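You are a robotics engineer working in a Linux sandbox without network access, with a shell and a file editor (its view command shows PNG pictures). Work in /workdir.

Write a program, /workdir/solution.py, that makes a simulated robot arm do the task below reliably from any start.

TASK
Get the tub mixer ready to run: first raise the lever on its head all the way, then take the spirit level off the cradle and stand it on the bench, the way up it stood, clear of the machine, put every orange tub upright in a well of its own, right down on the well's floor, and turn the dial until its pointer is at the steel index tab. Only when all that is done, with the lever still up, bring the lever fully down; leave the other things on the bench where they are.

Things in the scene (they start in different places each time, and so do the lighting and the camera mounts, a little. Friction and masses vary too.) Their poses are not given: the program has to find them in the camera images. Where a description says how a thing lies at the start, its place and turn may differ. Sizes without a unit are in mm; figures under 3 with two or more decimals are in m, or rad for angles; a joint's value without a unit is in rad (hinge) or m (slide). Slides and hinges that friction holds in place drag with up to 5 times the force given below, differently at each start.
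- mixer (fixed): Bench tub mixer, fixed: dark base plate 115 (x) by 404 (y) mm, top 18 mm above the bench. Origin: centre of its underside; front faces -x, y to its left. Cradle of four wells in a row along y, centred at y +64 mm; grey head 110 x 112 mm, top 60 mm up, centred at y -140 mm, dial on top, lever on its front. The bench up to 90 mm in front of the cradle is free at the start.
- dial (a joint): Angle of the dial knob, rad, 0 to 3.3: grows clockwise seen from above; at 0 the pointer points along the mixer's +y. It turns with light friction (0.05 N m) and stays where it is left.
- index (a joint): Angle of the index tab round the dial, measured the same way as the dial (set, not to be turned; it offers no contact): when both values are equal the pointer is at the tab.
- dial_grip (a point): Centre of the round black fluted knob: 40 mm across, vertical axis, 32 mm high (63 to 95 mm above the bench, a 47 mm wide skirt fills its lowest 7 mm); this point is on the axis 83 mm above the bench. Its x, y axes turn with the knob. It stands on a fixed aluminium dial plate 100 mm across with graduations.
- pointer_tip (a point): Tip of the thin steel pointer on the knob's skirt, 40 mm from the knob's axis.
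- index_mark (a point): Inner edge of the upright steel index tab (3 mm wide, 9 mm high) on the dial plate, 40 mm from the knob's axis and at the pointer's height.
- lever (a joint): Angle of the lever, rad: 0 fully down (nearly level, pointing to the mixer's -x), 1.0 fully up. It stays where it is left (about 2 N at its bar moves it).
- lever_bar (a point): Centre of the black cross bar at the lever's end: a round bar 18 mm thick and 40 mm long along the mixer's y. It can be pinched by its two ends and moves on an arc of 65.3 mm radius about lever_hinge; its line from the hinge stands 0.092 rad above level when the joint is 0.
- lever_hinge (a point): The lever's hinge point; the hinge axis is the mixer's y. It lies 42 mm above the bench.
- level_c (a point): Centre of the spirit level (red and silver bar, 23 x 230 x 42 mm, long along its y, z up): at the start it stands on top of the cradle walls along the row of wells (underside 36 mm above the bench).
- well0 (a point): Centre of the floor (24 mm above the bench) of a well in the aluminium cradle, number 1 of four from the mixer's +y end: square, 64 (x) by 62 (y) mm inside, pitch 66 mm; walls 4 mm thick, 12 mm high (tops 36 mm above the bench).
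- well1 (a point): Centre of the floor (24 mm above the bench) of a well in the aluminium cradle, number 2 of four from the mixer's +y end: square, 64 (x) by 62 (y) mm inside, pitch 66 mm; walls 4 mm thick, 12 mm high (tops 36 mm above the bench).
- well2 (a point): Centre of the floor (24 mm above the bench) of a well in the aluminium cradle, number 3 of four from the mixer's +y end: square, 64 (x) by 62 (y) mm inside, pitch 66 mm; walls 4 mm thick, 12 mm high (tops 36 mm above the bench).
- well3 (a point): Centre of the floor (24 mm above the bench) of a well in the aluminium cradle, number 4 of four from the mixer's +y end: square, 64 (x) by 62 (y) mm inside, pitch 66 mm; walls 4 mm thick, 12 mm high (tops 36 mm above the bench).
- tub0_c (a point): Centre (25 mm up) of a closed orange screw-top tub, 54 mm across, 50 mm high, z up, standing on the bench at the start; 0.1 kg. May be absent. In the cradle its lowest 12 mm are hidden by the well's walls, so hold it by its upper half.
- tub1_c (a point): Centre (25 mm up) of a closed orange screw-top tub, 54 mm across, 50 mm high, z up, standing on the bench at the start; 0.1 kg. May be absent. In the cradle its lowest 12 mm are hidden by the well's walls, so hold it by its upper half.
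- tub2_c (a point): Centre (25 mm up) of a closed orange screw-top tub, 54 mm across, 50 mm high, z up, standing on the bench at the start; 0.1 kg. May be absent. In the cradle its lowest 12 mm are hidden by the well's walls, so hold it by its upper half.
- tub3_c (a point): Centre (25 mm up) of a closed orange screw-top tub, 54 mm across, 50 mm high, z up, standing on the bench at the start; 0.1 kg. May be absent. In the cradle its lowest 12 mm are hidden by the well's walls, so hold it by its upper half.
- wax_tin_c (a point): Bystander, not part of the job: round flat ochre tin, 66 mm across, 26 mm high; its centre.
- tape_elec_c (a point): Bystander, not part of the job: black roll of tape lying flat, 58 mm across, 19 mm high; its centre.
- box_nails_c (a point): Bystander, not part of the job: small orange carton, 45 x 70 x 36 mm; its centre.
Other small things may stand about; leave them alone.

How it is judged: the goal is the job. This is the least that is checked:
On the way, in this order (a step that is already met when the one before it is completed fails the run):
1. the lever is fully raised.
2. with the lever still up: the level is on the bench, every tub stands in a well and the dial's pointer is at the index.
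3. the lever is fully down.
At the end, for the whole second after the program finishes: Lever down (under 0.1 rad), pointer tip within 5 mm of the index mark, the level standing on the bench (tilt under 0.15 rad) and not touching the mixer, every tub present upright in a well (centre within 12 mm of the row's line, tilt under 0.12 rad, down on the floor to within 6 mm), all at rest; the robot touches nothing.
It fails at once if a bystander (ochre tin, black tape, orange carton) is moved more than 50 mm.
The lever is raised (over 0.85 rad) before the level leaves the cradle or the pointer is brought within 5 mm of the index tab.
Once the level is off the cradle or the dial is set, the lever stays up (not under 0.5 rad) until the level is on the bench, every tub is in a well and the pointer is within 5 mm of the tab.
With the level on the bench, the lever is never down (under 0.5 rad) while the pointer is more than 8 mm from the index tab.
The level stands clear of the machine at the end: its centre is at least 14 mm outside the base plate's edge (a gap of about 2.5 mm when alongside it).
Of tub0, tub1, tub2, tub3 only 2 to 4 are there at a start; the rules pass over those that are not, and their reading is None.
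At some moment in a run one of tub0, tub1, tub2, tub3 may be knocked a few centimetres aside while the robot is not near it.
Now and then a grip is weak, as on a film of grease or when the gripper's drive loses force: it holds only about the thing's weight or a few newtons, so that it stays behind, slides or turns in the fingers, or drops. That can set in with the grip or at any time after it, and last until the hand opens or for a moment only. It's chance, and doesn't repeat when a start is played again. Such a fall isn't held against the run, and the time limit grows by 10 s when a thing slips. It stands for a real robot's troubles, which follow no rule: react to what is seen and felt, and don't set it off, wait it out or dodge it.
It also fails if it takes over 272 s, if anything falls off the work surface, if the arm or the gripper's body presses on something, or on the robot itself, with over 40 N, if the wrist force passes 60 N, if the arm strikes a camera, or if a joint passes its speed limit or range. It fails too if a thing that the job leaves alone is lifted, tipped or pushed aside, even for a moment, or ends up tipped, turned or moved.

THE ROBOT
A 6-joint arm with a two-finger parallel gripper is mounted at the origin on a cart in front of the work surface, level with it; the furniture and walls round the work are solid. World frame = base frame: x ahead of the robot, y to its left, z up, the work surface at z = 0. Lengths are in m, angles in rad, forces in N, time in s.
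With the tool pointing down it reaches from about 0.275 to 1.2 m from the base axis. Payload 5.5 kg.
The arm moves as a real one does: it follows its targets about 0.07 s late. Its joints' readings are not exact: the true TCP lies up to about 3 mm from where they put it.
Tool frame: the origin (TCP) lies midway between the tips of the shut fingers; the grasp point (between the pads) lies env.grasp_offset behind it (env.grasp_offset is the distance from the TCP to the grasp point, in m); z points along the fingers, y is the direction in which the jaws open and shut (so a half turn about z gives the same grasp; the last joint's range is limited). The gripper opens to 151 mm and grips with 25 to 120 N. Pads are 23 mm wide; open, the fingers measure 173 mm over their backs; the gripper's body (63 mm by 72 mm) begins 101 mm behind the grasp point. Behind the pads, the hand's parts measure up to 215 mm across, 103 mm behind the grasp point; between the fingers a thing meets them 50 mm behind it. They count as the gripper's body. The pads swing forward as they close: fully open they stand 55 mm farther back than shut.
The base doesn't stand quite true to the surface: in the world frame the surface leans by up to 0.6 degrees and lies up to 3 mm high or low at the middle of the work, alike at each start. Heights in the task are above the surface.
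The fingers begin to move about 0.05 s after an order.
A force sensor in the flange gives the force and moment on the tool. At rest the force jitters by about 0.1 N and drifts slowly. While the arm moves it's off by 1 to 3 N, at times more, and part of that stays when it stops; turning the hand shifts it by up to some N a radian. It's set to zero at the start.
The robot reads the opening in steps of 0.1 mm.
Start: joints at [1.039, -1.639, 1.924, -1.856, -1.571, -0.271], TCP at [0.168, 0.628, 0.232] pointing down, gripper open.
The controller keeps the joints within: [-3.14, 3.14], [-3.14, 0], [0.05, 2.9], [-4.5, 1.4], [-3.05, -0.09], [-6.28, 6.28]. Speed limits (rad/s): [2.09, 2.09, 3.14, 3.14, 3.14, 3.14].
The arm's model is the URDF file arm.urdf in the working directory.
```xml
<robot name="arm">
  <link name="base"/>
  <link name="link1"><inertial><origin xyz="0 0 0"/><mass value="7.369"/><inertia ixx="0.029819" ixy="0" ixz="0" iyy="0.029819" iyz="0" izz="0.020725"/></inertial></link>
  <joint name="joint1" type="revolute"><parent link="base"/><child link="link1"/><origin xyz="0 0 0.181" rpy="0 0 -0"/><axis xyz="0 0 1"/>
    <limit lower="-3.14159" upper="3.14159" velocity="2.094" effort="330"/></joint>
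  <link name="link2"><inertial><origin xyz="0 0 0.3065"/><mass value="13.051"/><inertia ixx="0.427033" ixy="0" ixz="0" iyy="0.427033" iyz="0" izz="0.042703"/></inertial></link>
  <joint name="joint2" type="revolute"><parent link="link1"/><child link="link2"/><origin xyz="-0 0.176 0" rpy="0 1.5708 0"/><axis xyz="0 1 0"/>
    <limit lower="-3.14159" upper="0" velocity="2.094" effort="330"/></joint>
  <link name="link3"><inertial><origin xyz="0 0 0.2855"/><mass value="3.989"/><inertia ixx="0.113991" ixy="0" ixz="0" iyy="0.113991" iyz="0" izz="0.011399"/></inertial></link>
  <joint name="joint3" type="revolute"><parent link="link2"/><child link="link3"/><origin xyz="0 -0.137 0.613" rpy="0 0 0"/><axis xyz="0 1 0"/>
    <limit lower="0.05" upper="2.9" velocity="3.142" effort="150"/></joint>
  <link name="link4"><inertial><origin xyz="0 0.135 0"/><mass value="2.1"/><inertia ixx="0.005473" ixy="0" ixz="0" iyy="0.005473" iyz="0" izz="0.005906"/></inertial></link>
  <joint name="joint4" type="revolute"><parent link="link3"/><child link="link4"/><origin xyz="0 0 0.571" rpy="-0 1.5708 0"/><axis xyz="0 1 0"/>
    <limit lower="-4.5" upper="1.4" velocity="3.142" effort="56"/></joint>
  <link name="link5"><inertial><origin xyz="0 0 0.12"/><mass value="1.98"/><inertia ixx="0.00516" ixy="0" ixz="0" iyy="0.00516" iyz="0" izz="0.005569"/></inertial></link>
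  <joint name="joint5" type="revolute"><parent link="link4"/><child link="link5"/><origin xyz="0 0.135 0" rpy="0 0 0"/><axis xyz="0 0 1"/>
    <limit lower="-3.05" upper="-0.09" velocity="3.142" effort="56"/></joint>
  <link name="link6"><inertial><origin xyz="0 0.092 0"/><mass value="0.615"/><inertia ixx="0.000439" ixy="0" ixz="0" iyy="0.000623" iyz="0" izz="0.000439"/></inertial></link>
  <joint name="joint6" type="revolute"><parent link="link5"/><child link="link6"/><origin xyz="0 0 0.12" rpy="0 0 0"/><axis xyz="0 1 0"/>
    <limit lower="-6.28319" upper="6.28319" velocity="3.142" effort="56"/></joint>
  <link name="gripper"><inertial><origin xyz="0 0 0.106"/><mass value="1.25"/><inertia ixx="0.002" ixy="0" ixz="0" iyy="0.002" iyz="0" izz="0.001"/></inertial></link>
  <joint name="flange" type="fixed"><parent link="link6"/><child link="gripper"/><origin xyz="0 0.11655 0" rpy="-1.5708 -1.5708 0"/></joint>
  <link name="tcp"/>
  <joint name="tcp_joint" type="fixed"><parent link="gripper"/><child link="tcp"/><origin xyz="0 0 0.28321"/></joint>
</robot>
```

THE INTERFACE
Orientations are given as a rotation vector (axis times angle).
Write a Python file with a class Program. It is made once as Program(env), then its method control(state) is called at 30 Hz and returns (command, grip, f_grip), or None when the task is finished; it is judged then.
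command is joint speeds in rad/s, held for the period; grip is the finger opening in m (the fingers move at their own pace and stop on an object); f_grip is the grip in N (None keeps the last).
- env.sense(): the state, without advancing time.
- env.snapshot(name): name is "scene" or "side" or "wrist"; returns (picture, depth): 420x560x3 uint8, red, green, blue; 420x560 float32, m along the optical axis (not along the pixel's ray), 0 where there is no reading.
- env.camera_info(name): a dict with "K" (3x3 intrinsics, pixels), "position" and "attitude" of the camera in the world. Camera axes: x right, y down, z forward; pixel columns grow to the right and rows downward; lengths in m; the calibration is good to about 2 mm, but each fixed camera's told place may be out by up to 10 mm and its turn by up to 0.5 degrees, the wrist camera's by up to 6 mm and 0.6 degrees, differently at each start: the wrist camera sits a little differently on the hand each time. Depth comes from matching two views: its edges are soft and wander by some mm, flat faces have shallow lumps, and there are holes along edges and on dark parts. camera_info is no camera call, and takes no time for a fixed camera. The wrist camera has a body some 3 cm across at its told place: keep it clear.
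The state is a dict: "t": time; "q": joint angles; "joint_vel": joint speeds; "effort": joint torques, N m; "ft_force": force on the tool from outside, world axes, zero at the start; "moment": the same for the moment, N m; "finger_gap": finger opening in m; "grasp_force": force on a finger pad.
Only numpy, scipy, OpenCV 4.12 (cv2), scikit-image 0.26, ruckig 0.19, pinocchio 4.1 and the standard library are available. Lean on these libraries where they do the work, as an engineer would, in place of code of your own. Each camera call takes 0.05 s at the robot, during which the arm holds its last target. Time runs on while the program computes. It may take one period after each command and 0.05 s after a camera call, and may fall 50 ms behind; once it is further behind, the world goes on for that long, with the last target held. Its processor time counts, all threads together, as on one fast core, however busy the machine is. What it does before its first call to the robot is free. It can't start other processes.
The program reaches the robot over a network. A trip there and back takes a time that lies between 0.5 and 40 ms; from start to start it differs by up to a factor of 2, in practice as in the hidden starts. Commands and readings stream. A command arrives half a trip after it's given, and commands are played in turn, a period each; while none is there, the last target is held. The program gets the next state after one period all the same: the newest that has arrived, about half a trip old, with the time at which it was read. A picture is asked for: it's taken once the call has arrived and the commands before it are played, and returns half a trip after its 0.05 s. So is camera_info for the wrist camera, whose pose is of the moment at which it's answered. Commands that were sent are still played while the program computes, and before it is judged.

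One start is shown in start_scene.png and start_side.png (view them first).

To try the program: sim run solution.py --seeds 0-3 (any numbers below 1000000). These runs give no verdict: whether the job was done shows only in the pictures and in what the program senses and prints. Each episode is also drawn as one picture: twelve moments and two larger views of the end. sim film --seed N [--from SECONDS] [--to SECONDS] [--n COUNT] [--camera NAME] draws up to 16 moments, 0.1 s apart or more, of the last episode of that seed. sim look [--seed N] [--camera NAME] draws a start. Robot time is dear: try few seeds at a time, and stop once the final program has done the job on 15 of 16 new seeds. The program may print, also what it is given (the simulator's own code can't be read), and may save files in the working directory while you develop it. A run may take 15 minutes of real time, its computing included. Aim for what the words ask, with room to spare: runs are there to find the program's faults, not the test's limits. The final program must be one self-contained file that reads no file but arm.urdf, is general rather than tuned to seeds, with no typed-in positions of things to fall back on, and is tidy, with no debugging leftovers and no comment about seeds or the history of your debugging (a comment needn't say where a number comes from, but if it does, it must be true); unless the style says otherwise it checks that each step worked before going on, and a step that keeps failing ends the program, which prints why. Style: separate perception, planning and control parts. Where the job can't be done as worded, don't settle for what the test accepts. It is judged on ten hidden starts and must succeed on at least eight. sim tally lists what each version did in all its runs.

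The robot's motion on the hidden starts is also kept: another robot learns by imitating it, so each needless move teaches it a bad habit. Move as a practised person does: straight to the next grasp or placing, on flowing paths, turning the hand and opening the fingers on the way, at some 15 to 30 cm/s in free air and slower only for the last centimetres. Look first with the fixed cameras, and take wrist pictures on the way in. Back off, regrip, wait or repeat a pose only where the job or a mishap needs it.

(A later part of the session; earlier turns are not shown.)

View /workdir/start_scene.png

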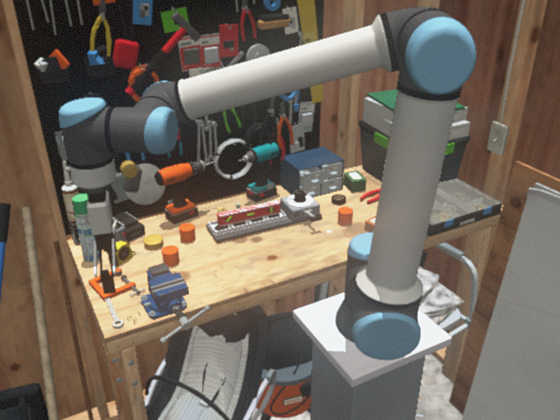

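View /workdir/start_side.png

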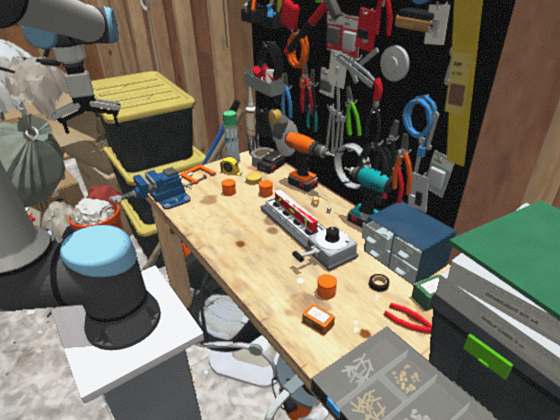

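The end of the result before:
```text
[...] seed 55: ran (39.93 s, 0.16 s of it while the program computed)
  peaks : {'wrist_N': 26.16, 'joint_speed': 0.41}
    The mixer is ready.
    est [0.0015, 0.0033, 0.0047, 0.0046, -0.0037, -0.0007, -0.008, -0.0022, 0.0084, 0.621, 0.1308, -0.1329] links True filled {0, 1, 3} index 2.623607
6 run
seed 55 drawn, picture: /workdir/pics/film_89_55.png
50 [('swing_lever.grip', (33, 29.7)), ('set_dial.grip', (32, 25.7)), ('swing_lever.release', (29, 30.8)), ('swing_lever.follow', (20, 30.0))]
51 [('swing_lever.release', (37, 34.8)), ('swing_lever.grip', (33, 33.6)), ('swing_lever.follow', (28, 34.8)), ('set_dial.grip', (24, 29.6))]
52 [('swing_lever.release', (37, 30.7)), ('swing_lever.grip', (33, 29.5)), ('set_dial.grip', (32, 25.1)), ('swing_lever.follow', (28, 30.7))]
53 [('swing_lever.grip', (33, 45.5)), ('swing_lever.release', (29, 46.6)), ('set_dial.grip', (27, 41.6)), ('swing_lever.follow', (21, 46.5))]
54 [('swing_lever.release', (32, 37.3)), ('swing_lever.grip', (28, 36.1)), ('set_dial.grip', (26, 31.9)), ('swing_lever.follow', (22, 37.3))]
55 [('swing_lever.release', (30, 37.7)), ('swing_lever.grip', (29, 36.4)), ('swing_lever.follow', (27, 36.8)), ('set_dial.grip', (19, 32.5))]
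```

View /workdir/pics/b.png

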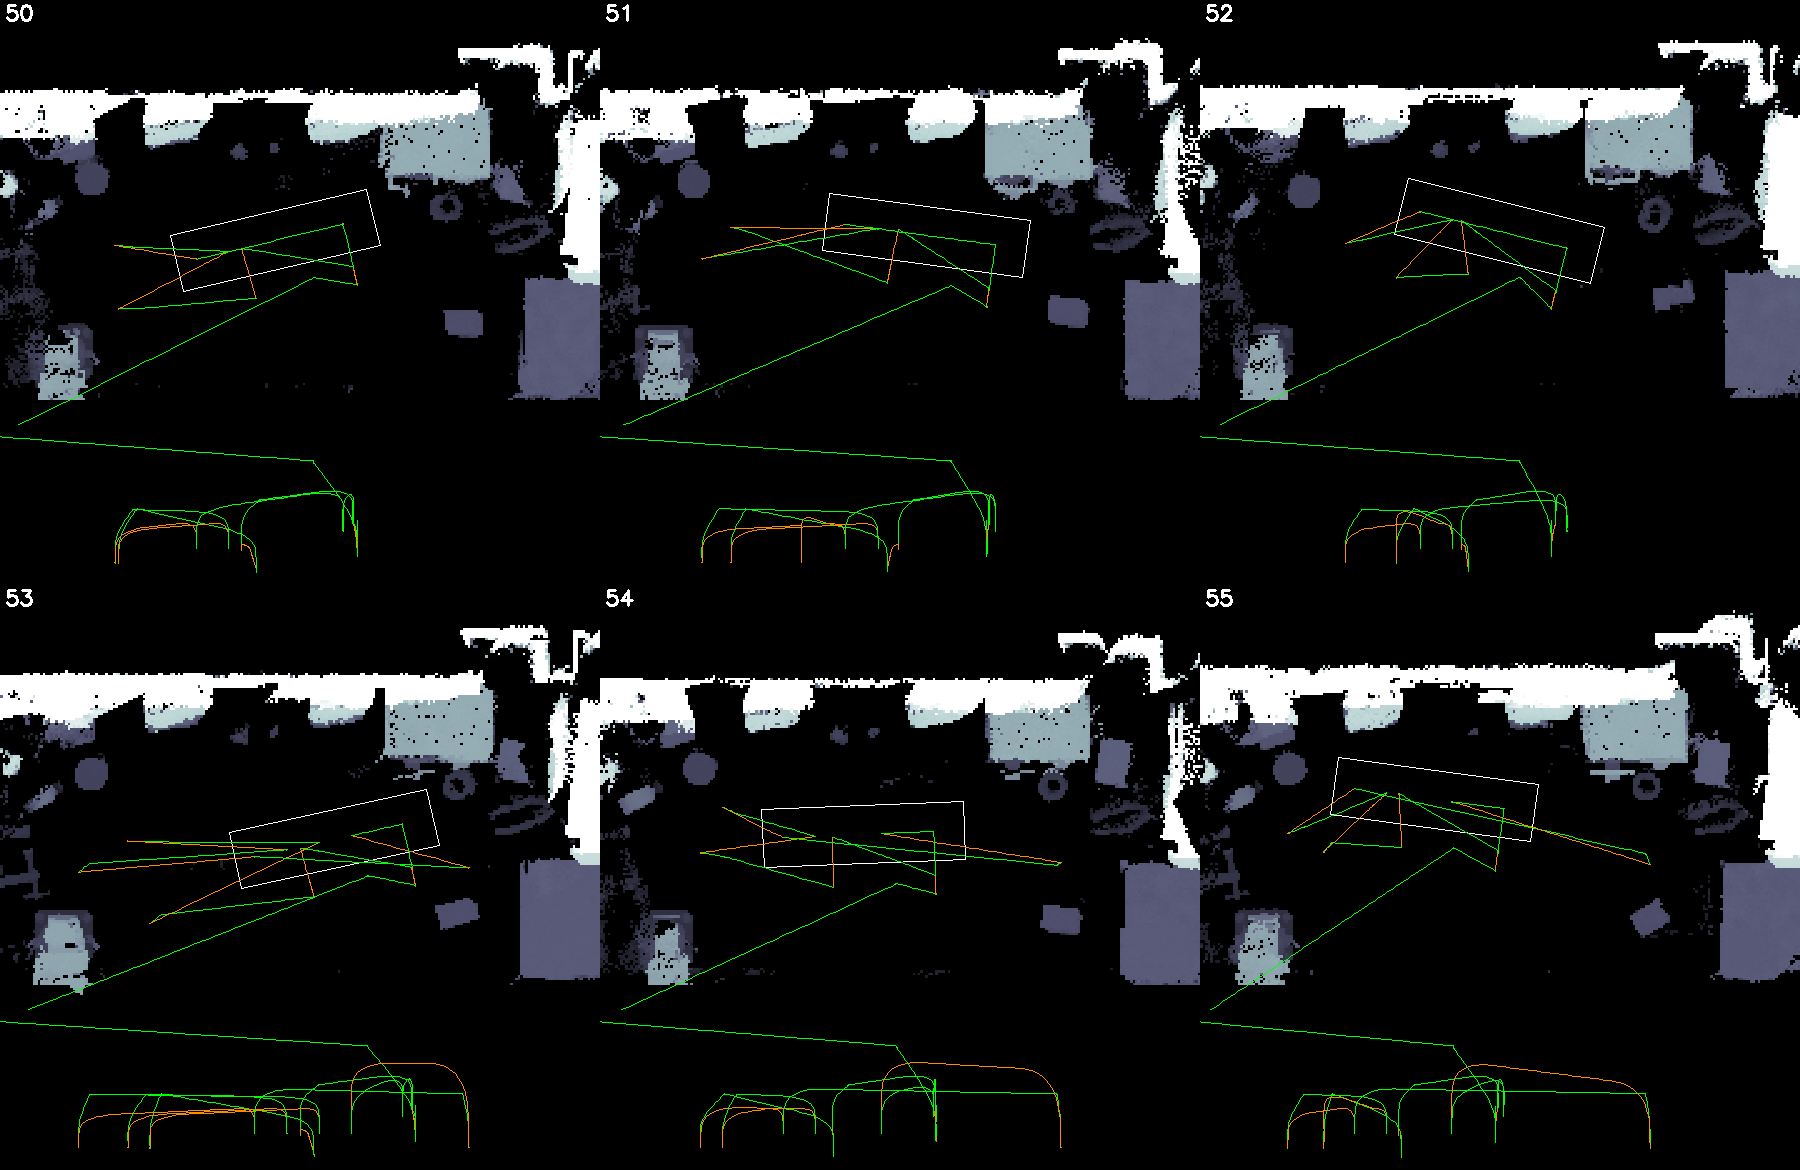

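```bash
cd /workdir; cat src/*.py > solution.py; md5sum solution.py; awk 'length>120' solution.py | wc -l; sim run solution.py --seeds 100-107
```

```text
f64f458fcd5c4449cb3d6dc9377ecafb  solution.py
0
seed 100: ran (47.46 s, 0.11 s of it while the program computed)
  peaks (forces smoothed over 0.04 s; joint_speed as a share of its limit): {'wrist_N': 26.05, 'joint_speed': 0.5}
  printed:
    The mixer is ready.
seed 101: ran (44.52 s, 0.12 s of it while the program computed)
  peaks (forces smoothed over 0.04 s; joint_speed as a share of its limit): {'wrist_N': 26.16, 'joint_speed': 0.41}
  printed:
    The mixer is ready.
seed 102: ran (32.92 s, 0.11 s of it while the program computed)
  peaks (forces smoothed over 0.04 s; joint_speed as a share of its limit): {'wrist_N': 25.69, 'joint_speed': 0.41}
  printed:
    The mixer is ready.
seed 103: ran (40.37 s, 0.13 s of it while the program computed)
  peaks (forces smoothed over 0.04 s; joint_speed as a share of its limit): {'wrist_N': 22.77, 'joint_speed': 0.51}
  printed:
    The mixer is ready.
seed 104: ran (45.67 s, 0.09 s of it while the program computed)
  peaks (forces smoothed over 0.04 s; joint_speed as a share of its limit): {'wrist_N': 26.25, 'joint_speed': 0.46}
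  printed:
    The mixer is ready.
seed 105: ran (38.9 s, 0.07 s of it while the program computed)
  peaks (forces smoothed over 0.04 s; joint_speed as a share of its limit): {'wrist_N': 30.69, 'joint_speed': 0.41}
  printed:
    The mixer is ready.
seed 106: ran (33.13 s, 0.14 s of it while the program computed)
  peaks (forces smoothed over 0.04 s; joint_speed as a share of its limit): {'wrist_N': 23.7, 'joint_speed': 0.45}
  printed:
    The mixer is ready.
seed 107: ran (34.83 s, 0.13 s of it while the program computed)
  peaks (forces smoothed over 0.04 s; joint_speed as a share of its limit): {'wrist_N': 23.7, 'joint_speed': 0.48}
  printed:
    The mixer is ready.
seed 100 drawn, picture: /workdir/pics/film_97_100.png
seed 101 drawn, picture: /workdir/pics/film_97_101.png
seed 102 drawn, picture: /workdir/pics/film_97_102.png
seed 103 drawn, picture: /workdir/pics/film_97_103.png
seed 104 drawn, picture: /workdir/pics/film_97_104.png
seed 105 drawn, picture: /workdir/pics/film_97_105.png
seed 106 drawn, picture: /workdir/pics/film_97_106.png
seed 107 drawn, picture: /workdir/pics/film_97_107.png
8 run
```

```bash
cd /workdir; cat > dev/ends.py <<'E'
import sys,cv2,glob,numpy as np
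ims=[cv2.imread(sorted(glob.glob(f'pics/film_*_{s}.png'),key=lambda f:int(f.split('_')[1]))[-1])[675:] for s in sys.argv[2:]]
for i,s in zip(ims,sys.argv[2:]): cv2.putText(i,s,(10,440),0,1,(0,255,255),2)
cv2.imwrite(sys.argv[1],np.vstack(ims))
E
python dev/ends.py pics/e1.png 100 101 102 103; python dev/ends.py pics/e2.png 104 105 106 107
```

View /workdir/pics/e1.png

View /workdir/pics/e2.png

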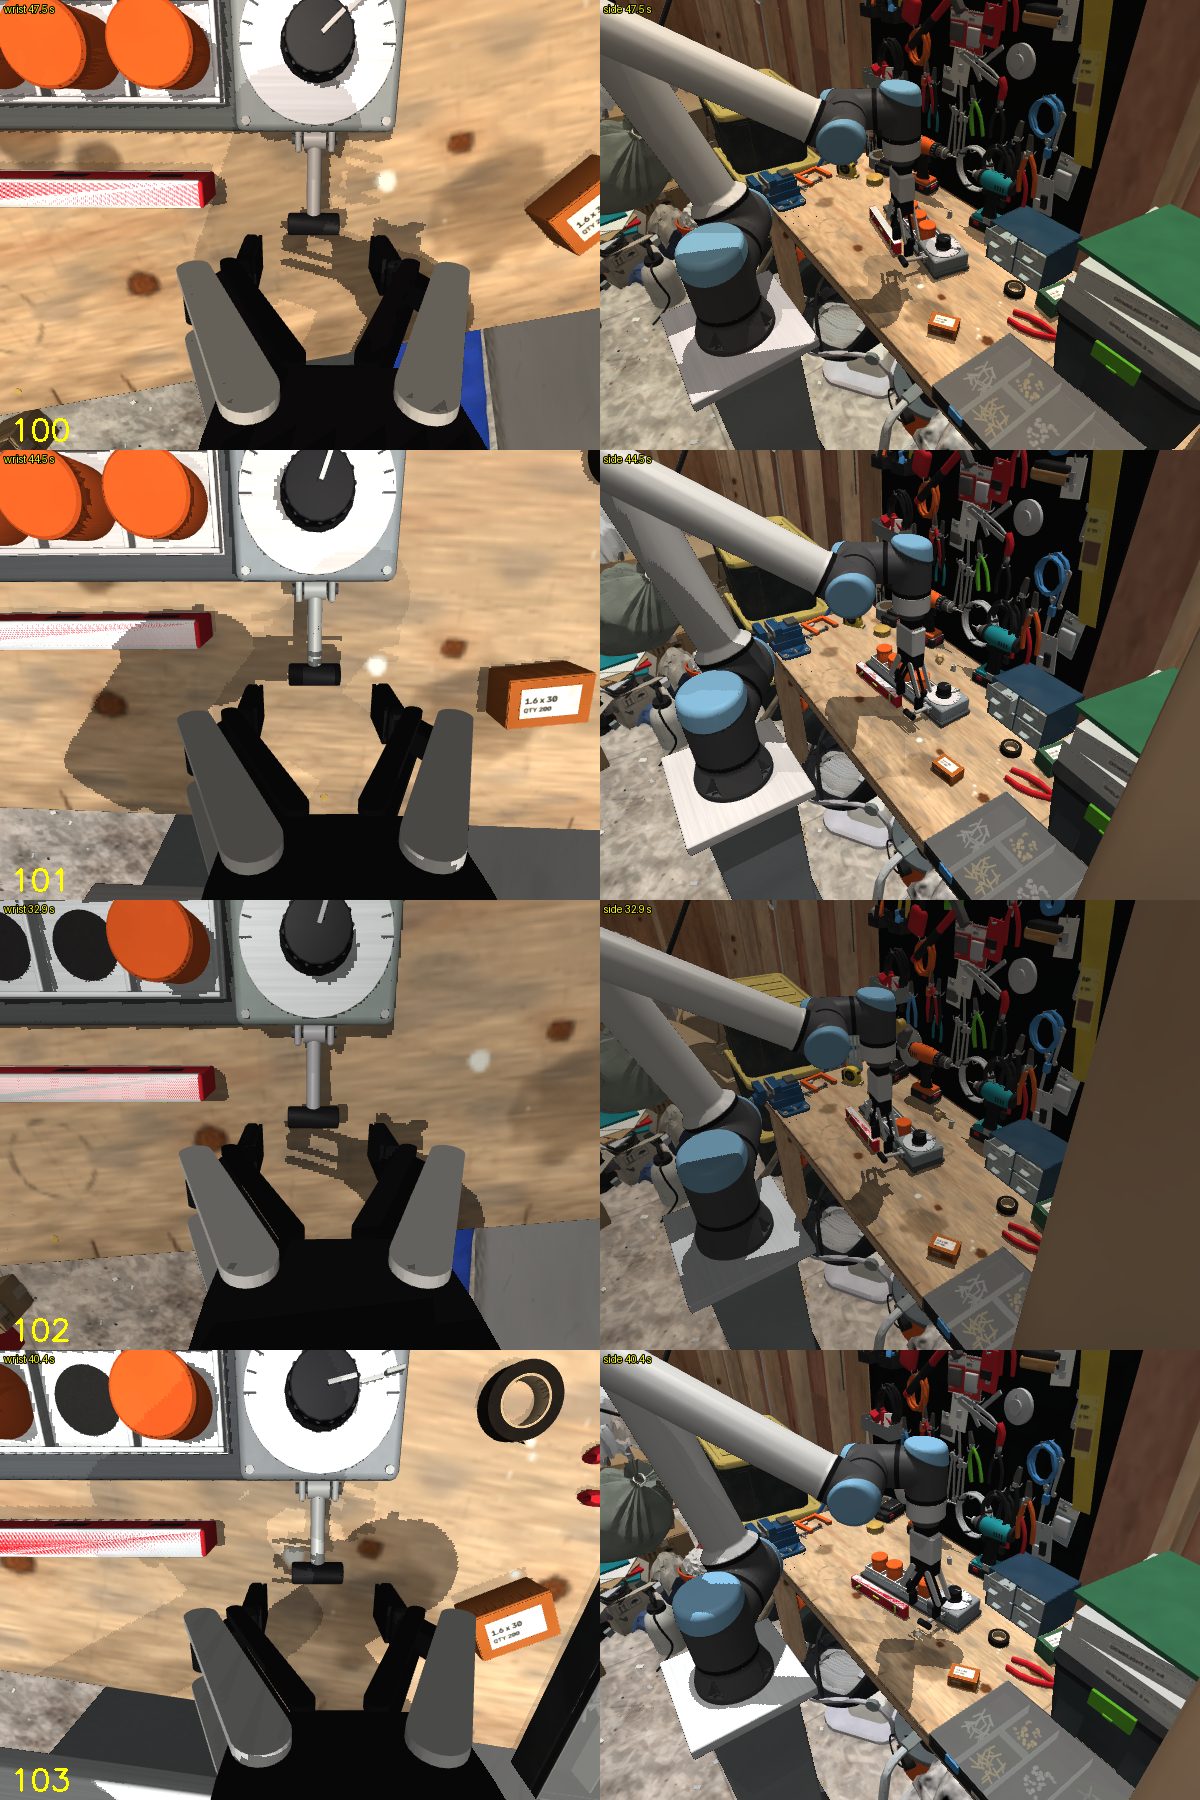

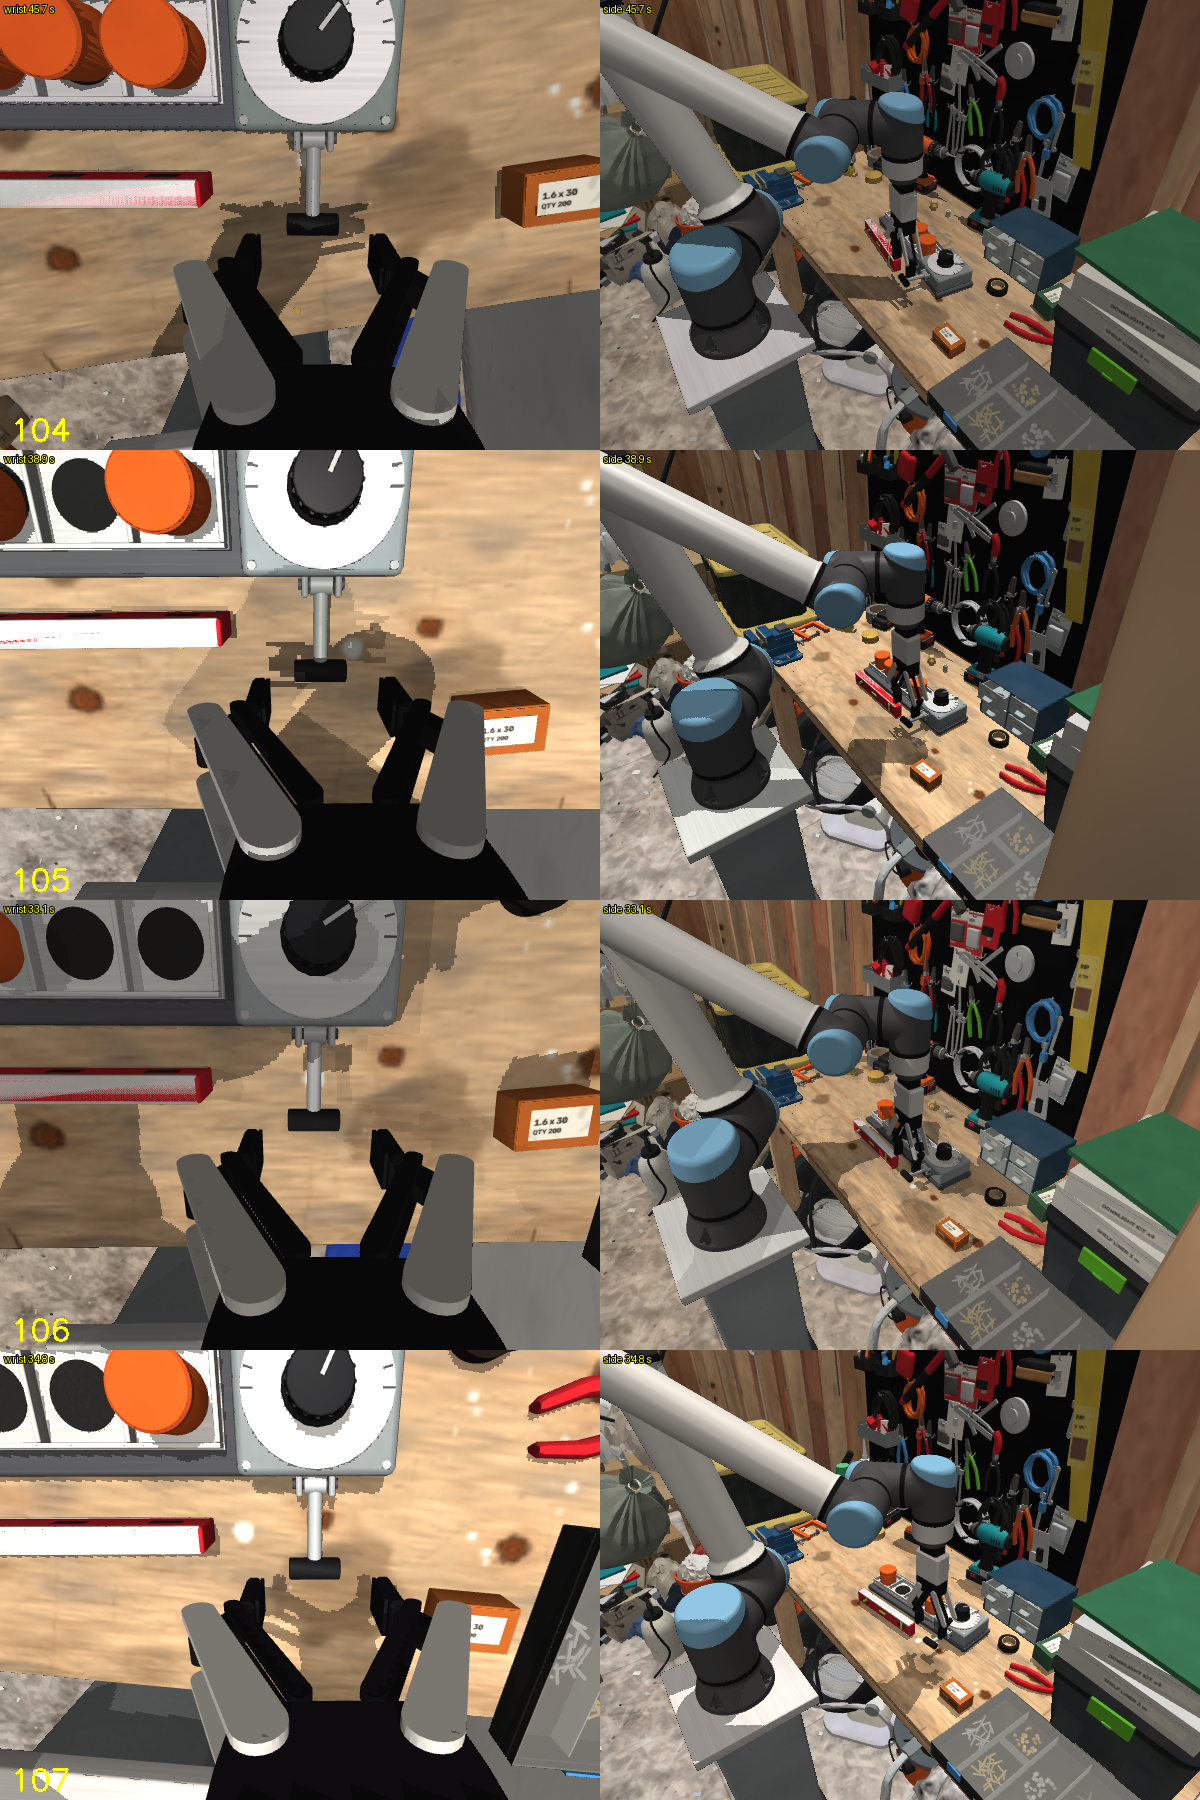

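```bash
cd /workdir; sim run solution.py --seeds 108-115 | grep -v -e drawn -e printed: | sed 's/(forces.*limit)//'; python dev/ends.py pics/e1.png 108 109 110 111; python dev/ends.py pics/e2.png 112 113 114 115; sim tally | tail -9
```

View /workdir/pics/e1.png

View /workdir/pics/e2.png

```text
seed 108: ran (42.13 s, 0.08 s of it while the program computed)
  peaks : {'wrist_N': 26.86, 'joint_speed': 0.51}
    Trying to lift the level: it slipped in the fingers.
    Trying to lift the level: it slipped in the fingers.
    The mixer is ready.
seed 109: ran (45.34 s, 0.1 s of it while the program computed)
  peaks : {'wrist_N': 31.2, 'joint_speed': 0.41}
    The mixer is ready.
seed 110: ran (46.28 s, 0.08 s of it while the program computed)
  peaks : {'wrist_N': 28.14, 'joint_speed': 0.49}
    The mixer is ready.
seed 111: ran (40.23 s, 0.08 s of it while the program computed)
  peaks : {'wrist_N': 28.64, 'joint_speed': 0.53}
    The mixer is ready.
seed 112: ran (40.55 s, 0.11 s of it while the program computed)
  peaks : {'wrist_N': 31.04, 'joint_speed': 0.53}
    The mixer is ready.
seed 113: ran (39.98 s, 0.31 s of it while the program computed)
  peaks : {'wrist_N': 26.95, 'joint_speed': 0.45}
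    The mixer is ready.
seed 114: ran (39.78 s, 0.12 s of it while the program computed)
  peaks : {'wrist_N': 23.61, 'joint_speed': 0.53}
    The mixer is ready.
seed 115: ran (40.65 s, 0.18 s of it while the program computed)
  peaks : {'wrist_N': 25.05, 'joint_speed': 0.5}
    The mixer is ready.
8 run
version 9, dev/traced.py: 5 runs, on seeds 20-24; peak wrist force 33 N, highest fall 46 mm, largest shift of a thing to be left alone 0 mm
version 10, dev/traced.py: 8 runs, on seeds 20-21,24,28-32; peak wrist force 33 N, highest fall 43 mm, largest shift of a thing to be left alone 0 mm
version 11, dev/traced.py: 4 runs, on seeds 20-21,28,31; peak wrist force 31 N, highest fall 46 mm, largest shift of a thing to be left alone 0 mm
version 12, dev/traced.py: 3 runs, on seeds 33-35; peak wrist force 66 N, highest fall 28 mm, largest shift of a thing to be left alone 0 mm
version 13, dev/traced.py: 3 runs, on seeds 33-35; peak wrist force 31 N, highest fall 0 mm, largest shift of a thing to be left alone 0 mm
version 14, dev/traced.py: 8 runs, on seeds 33-40; peak wrist force 70 N, highest fall 41 mm, largest shift of a thing to be left alone 0 mm
version 15, dev/traced.py: 6 runs, on seeds 34,37-38,41-43; peak wrist force 28 N, highest fall 15 mm, largest shift of a thing to be left alone 0 mm
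version 16, dev/traced.py: 6 runs, on seeds 50-55; peak wrist force 31 N, highest fall 0 mm, largest shift of a thing to be left alone 0 mm
version 17, solution.py as it stands: 16 runs, on seeds 100-115; peak wrist force 31 N, highest fall 0 mm, largest shift of a thing to be left alone 0 mm
```

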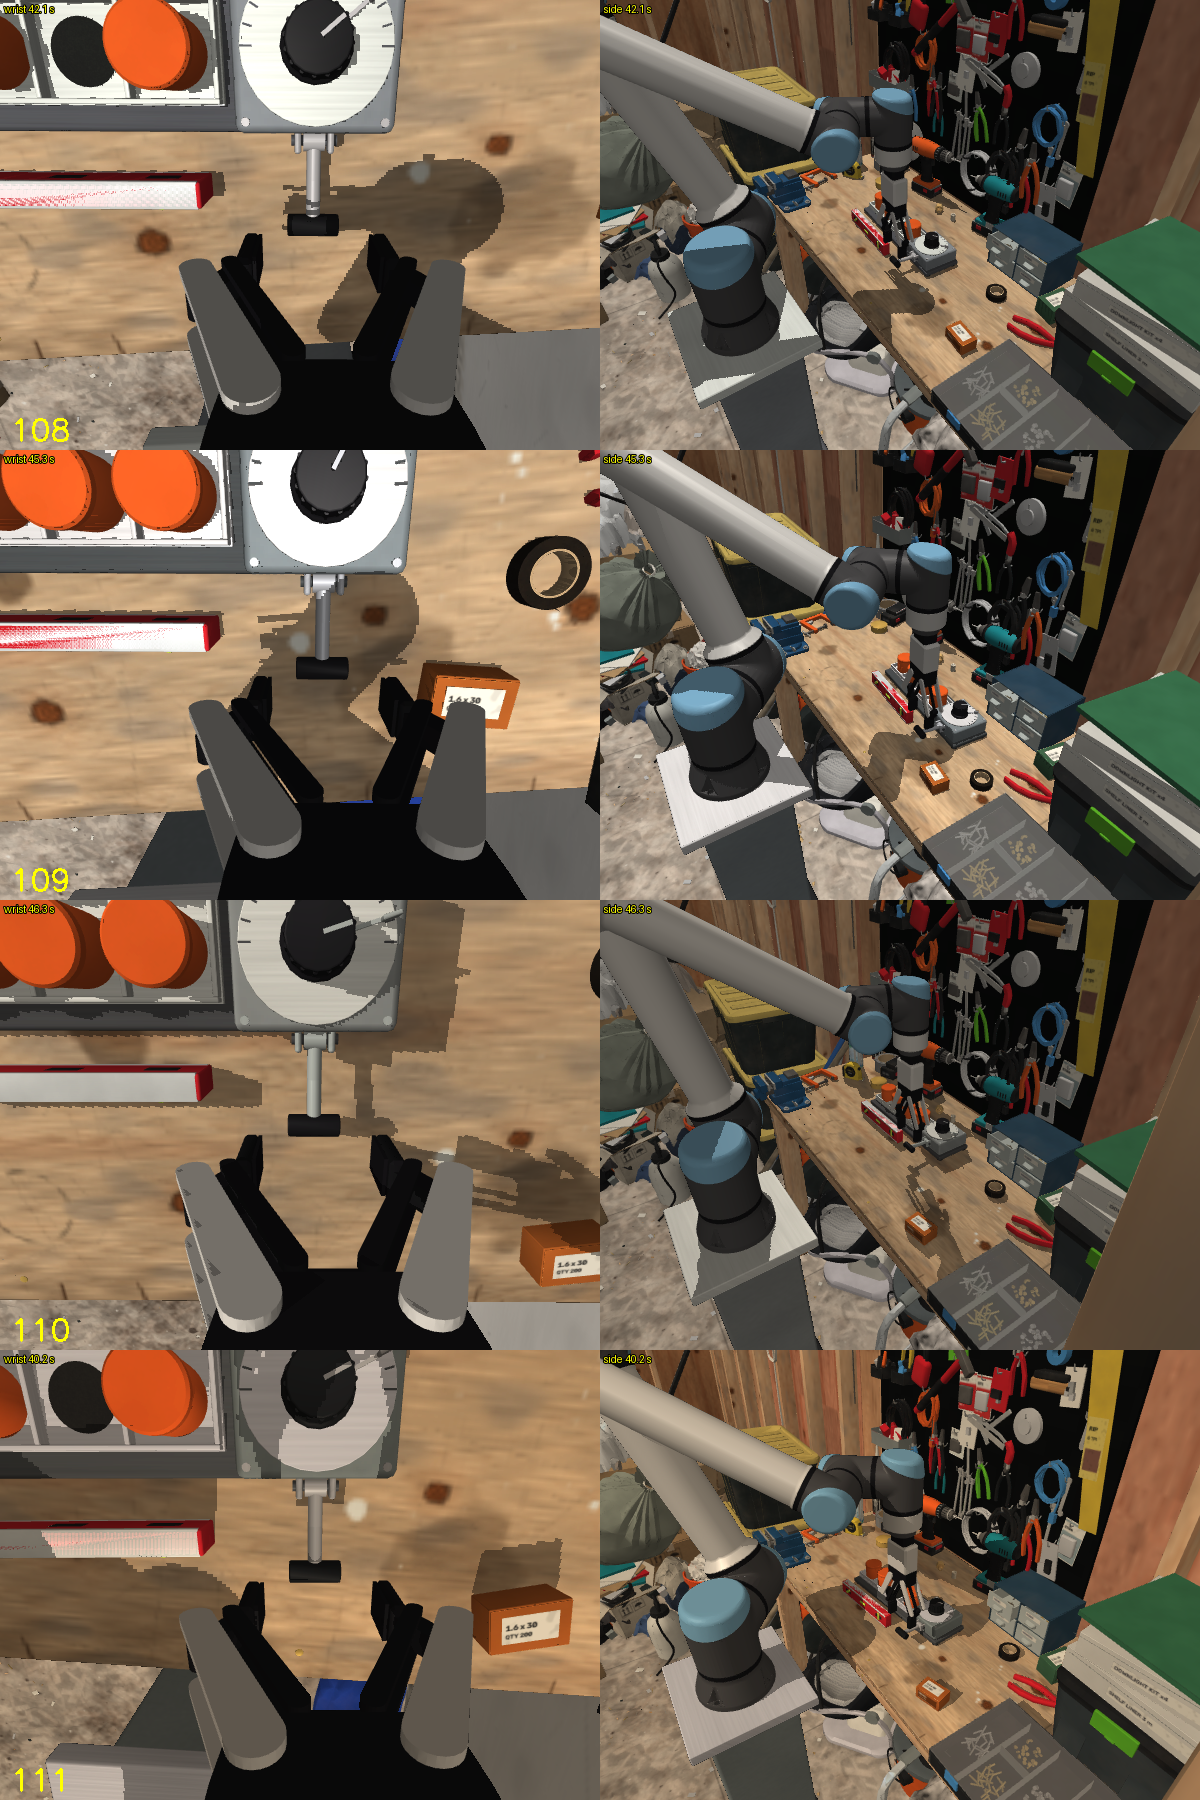

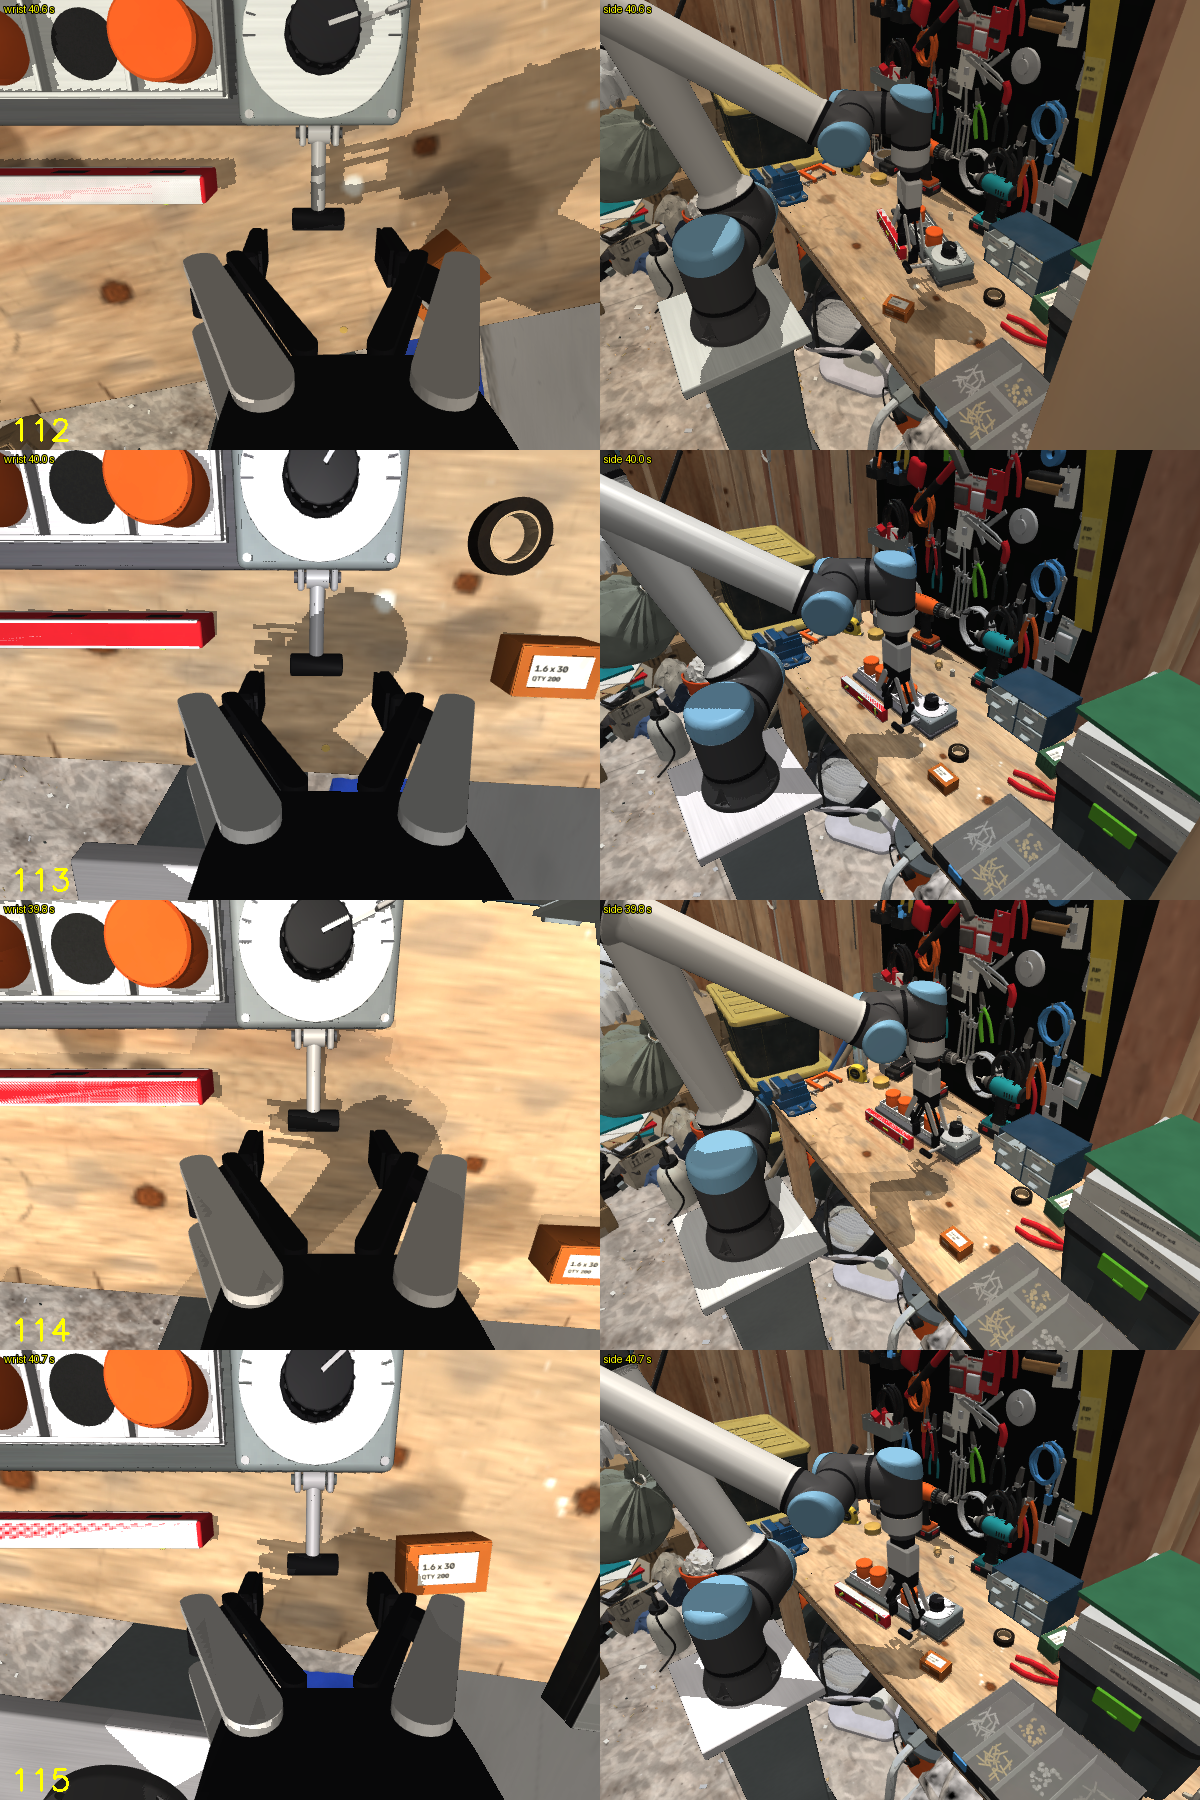

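```bash
cd /workdir; md5sum solution.py; wc -l solution.py; grep -n -i -E 'seed|debug|todo|pickle|open\(|imwrite' solution.py; grep -n -E '^(import|from)|print\(|urdf' solution.py
```

```text
f64f458fcd5c4449cb3d6dc9377ecafb  solution.py
1722 solution.py
11:from collections import deque
12:from dataclasses import dataclass, field
13:from itertools import product
15:import cv2
16:import numpy as np
17:import pinocchio as pin
18:from scipy.ndimage import uniform_filter1d
19:from scipy.optimize import least_squares
20:from scipy.spatial.transform import Rotation
1119:        self.model = pin.buildModelFromUrdf("arm.urdf")
1280:            print("The mixer is ready.")
1282:            print(f"Stopped: {failure}.")
1302:                print(f"Trying to {aim}: {mishap}.")
1428:            print(f"At the lever: {mishap}.")
1465:            print(f"Carrying the level: {mishap}.")
1602:            print(f"Carrying a tub: {mishap}.")
1698:            print(f"At the dial: {mishap}.")
```

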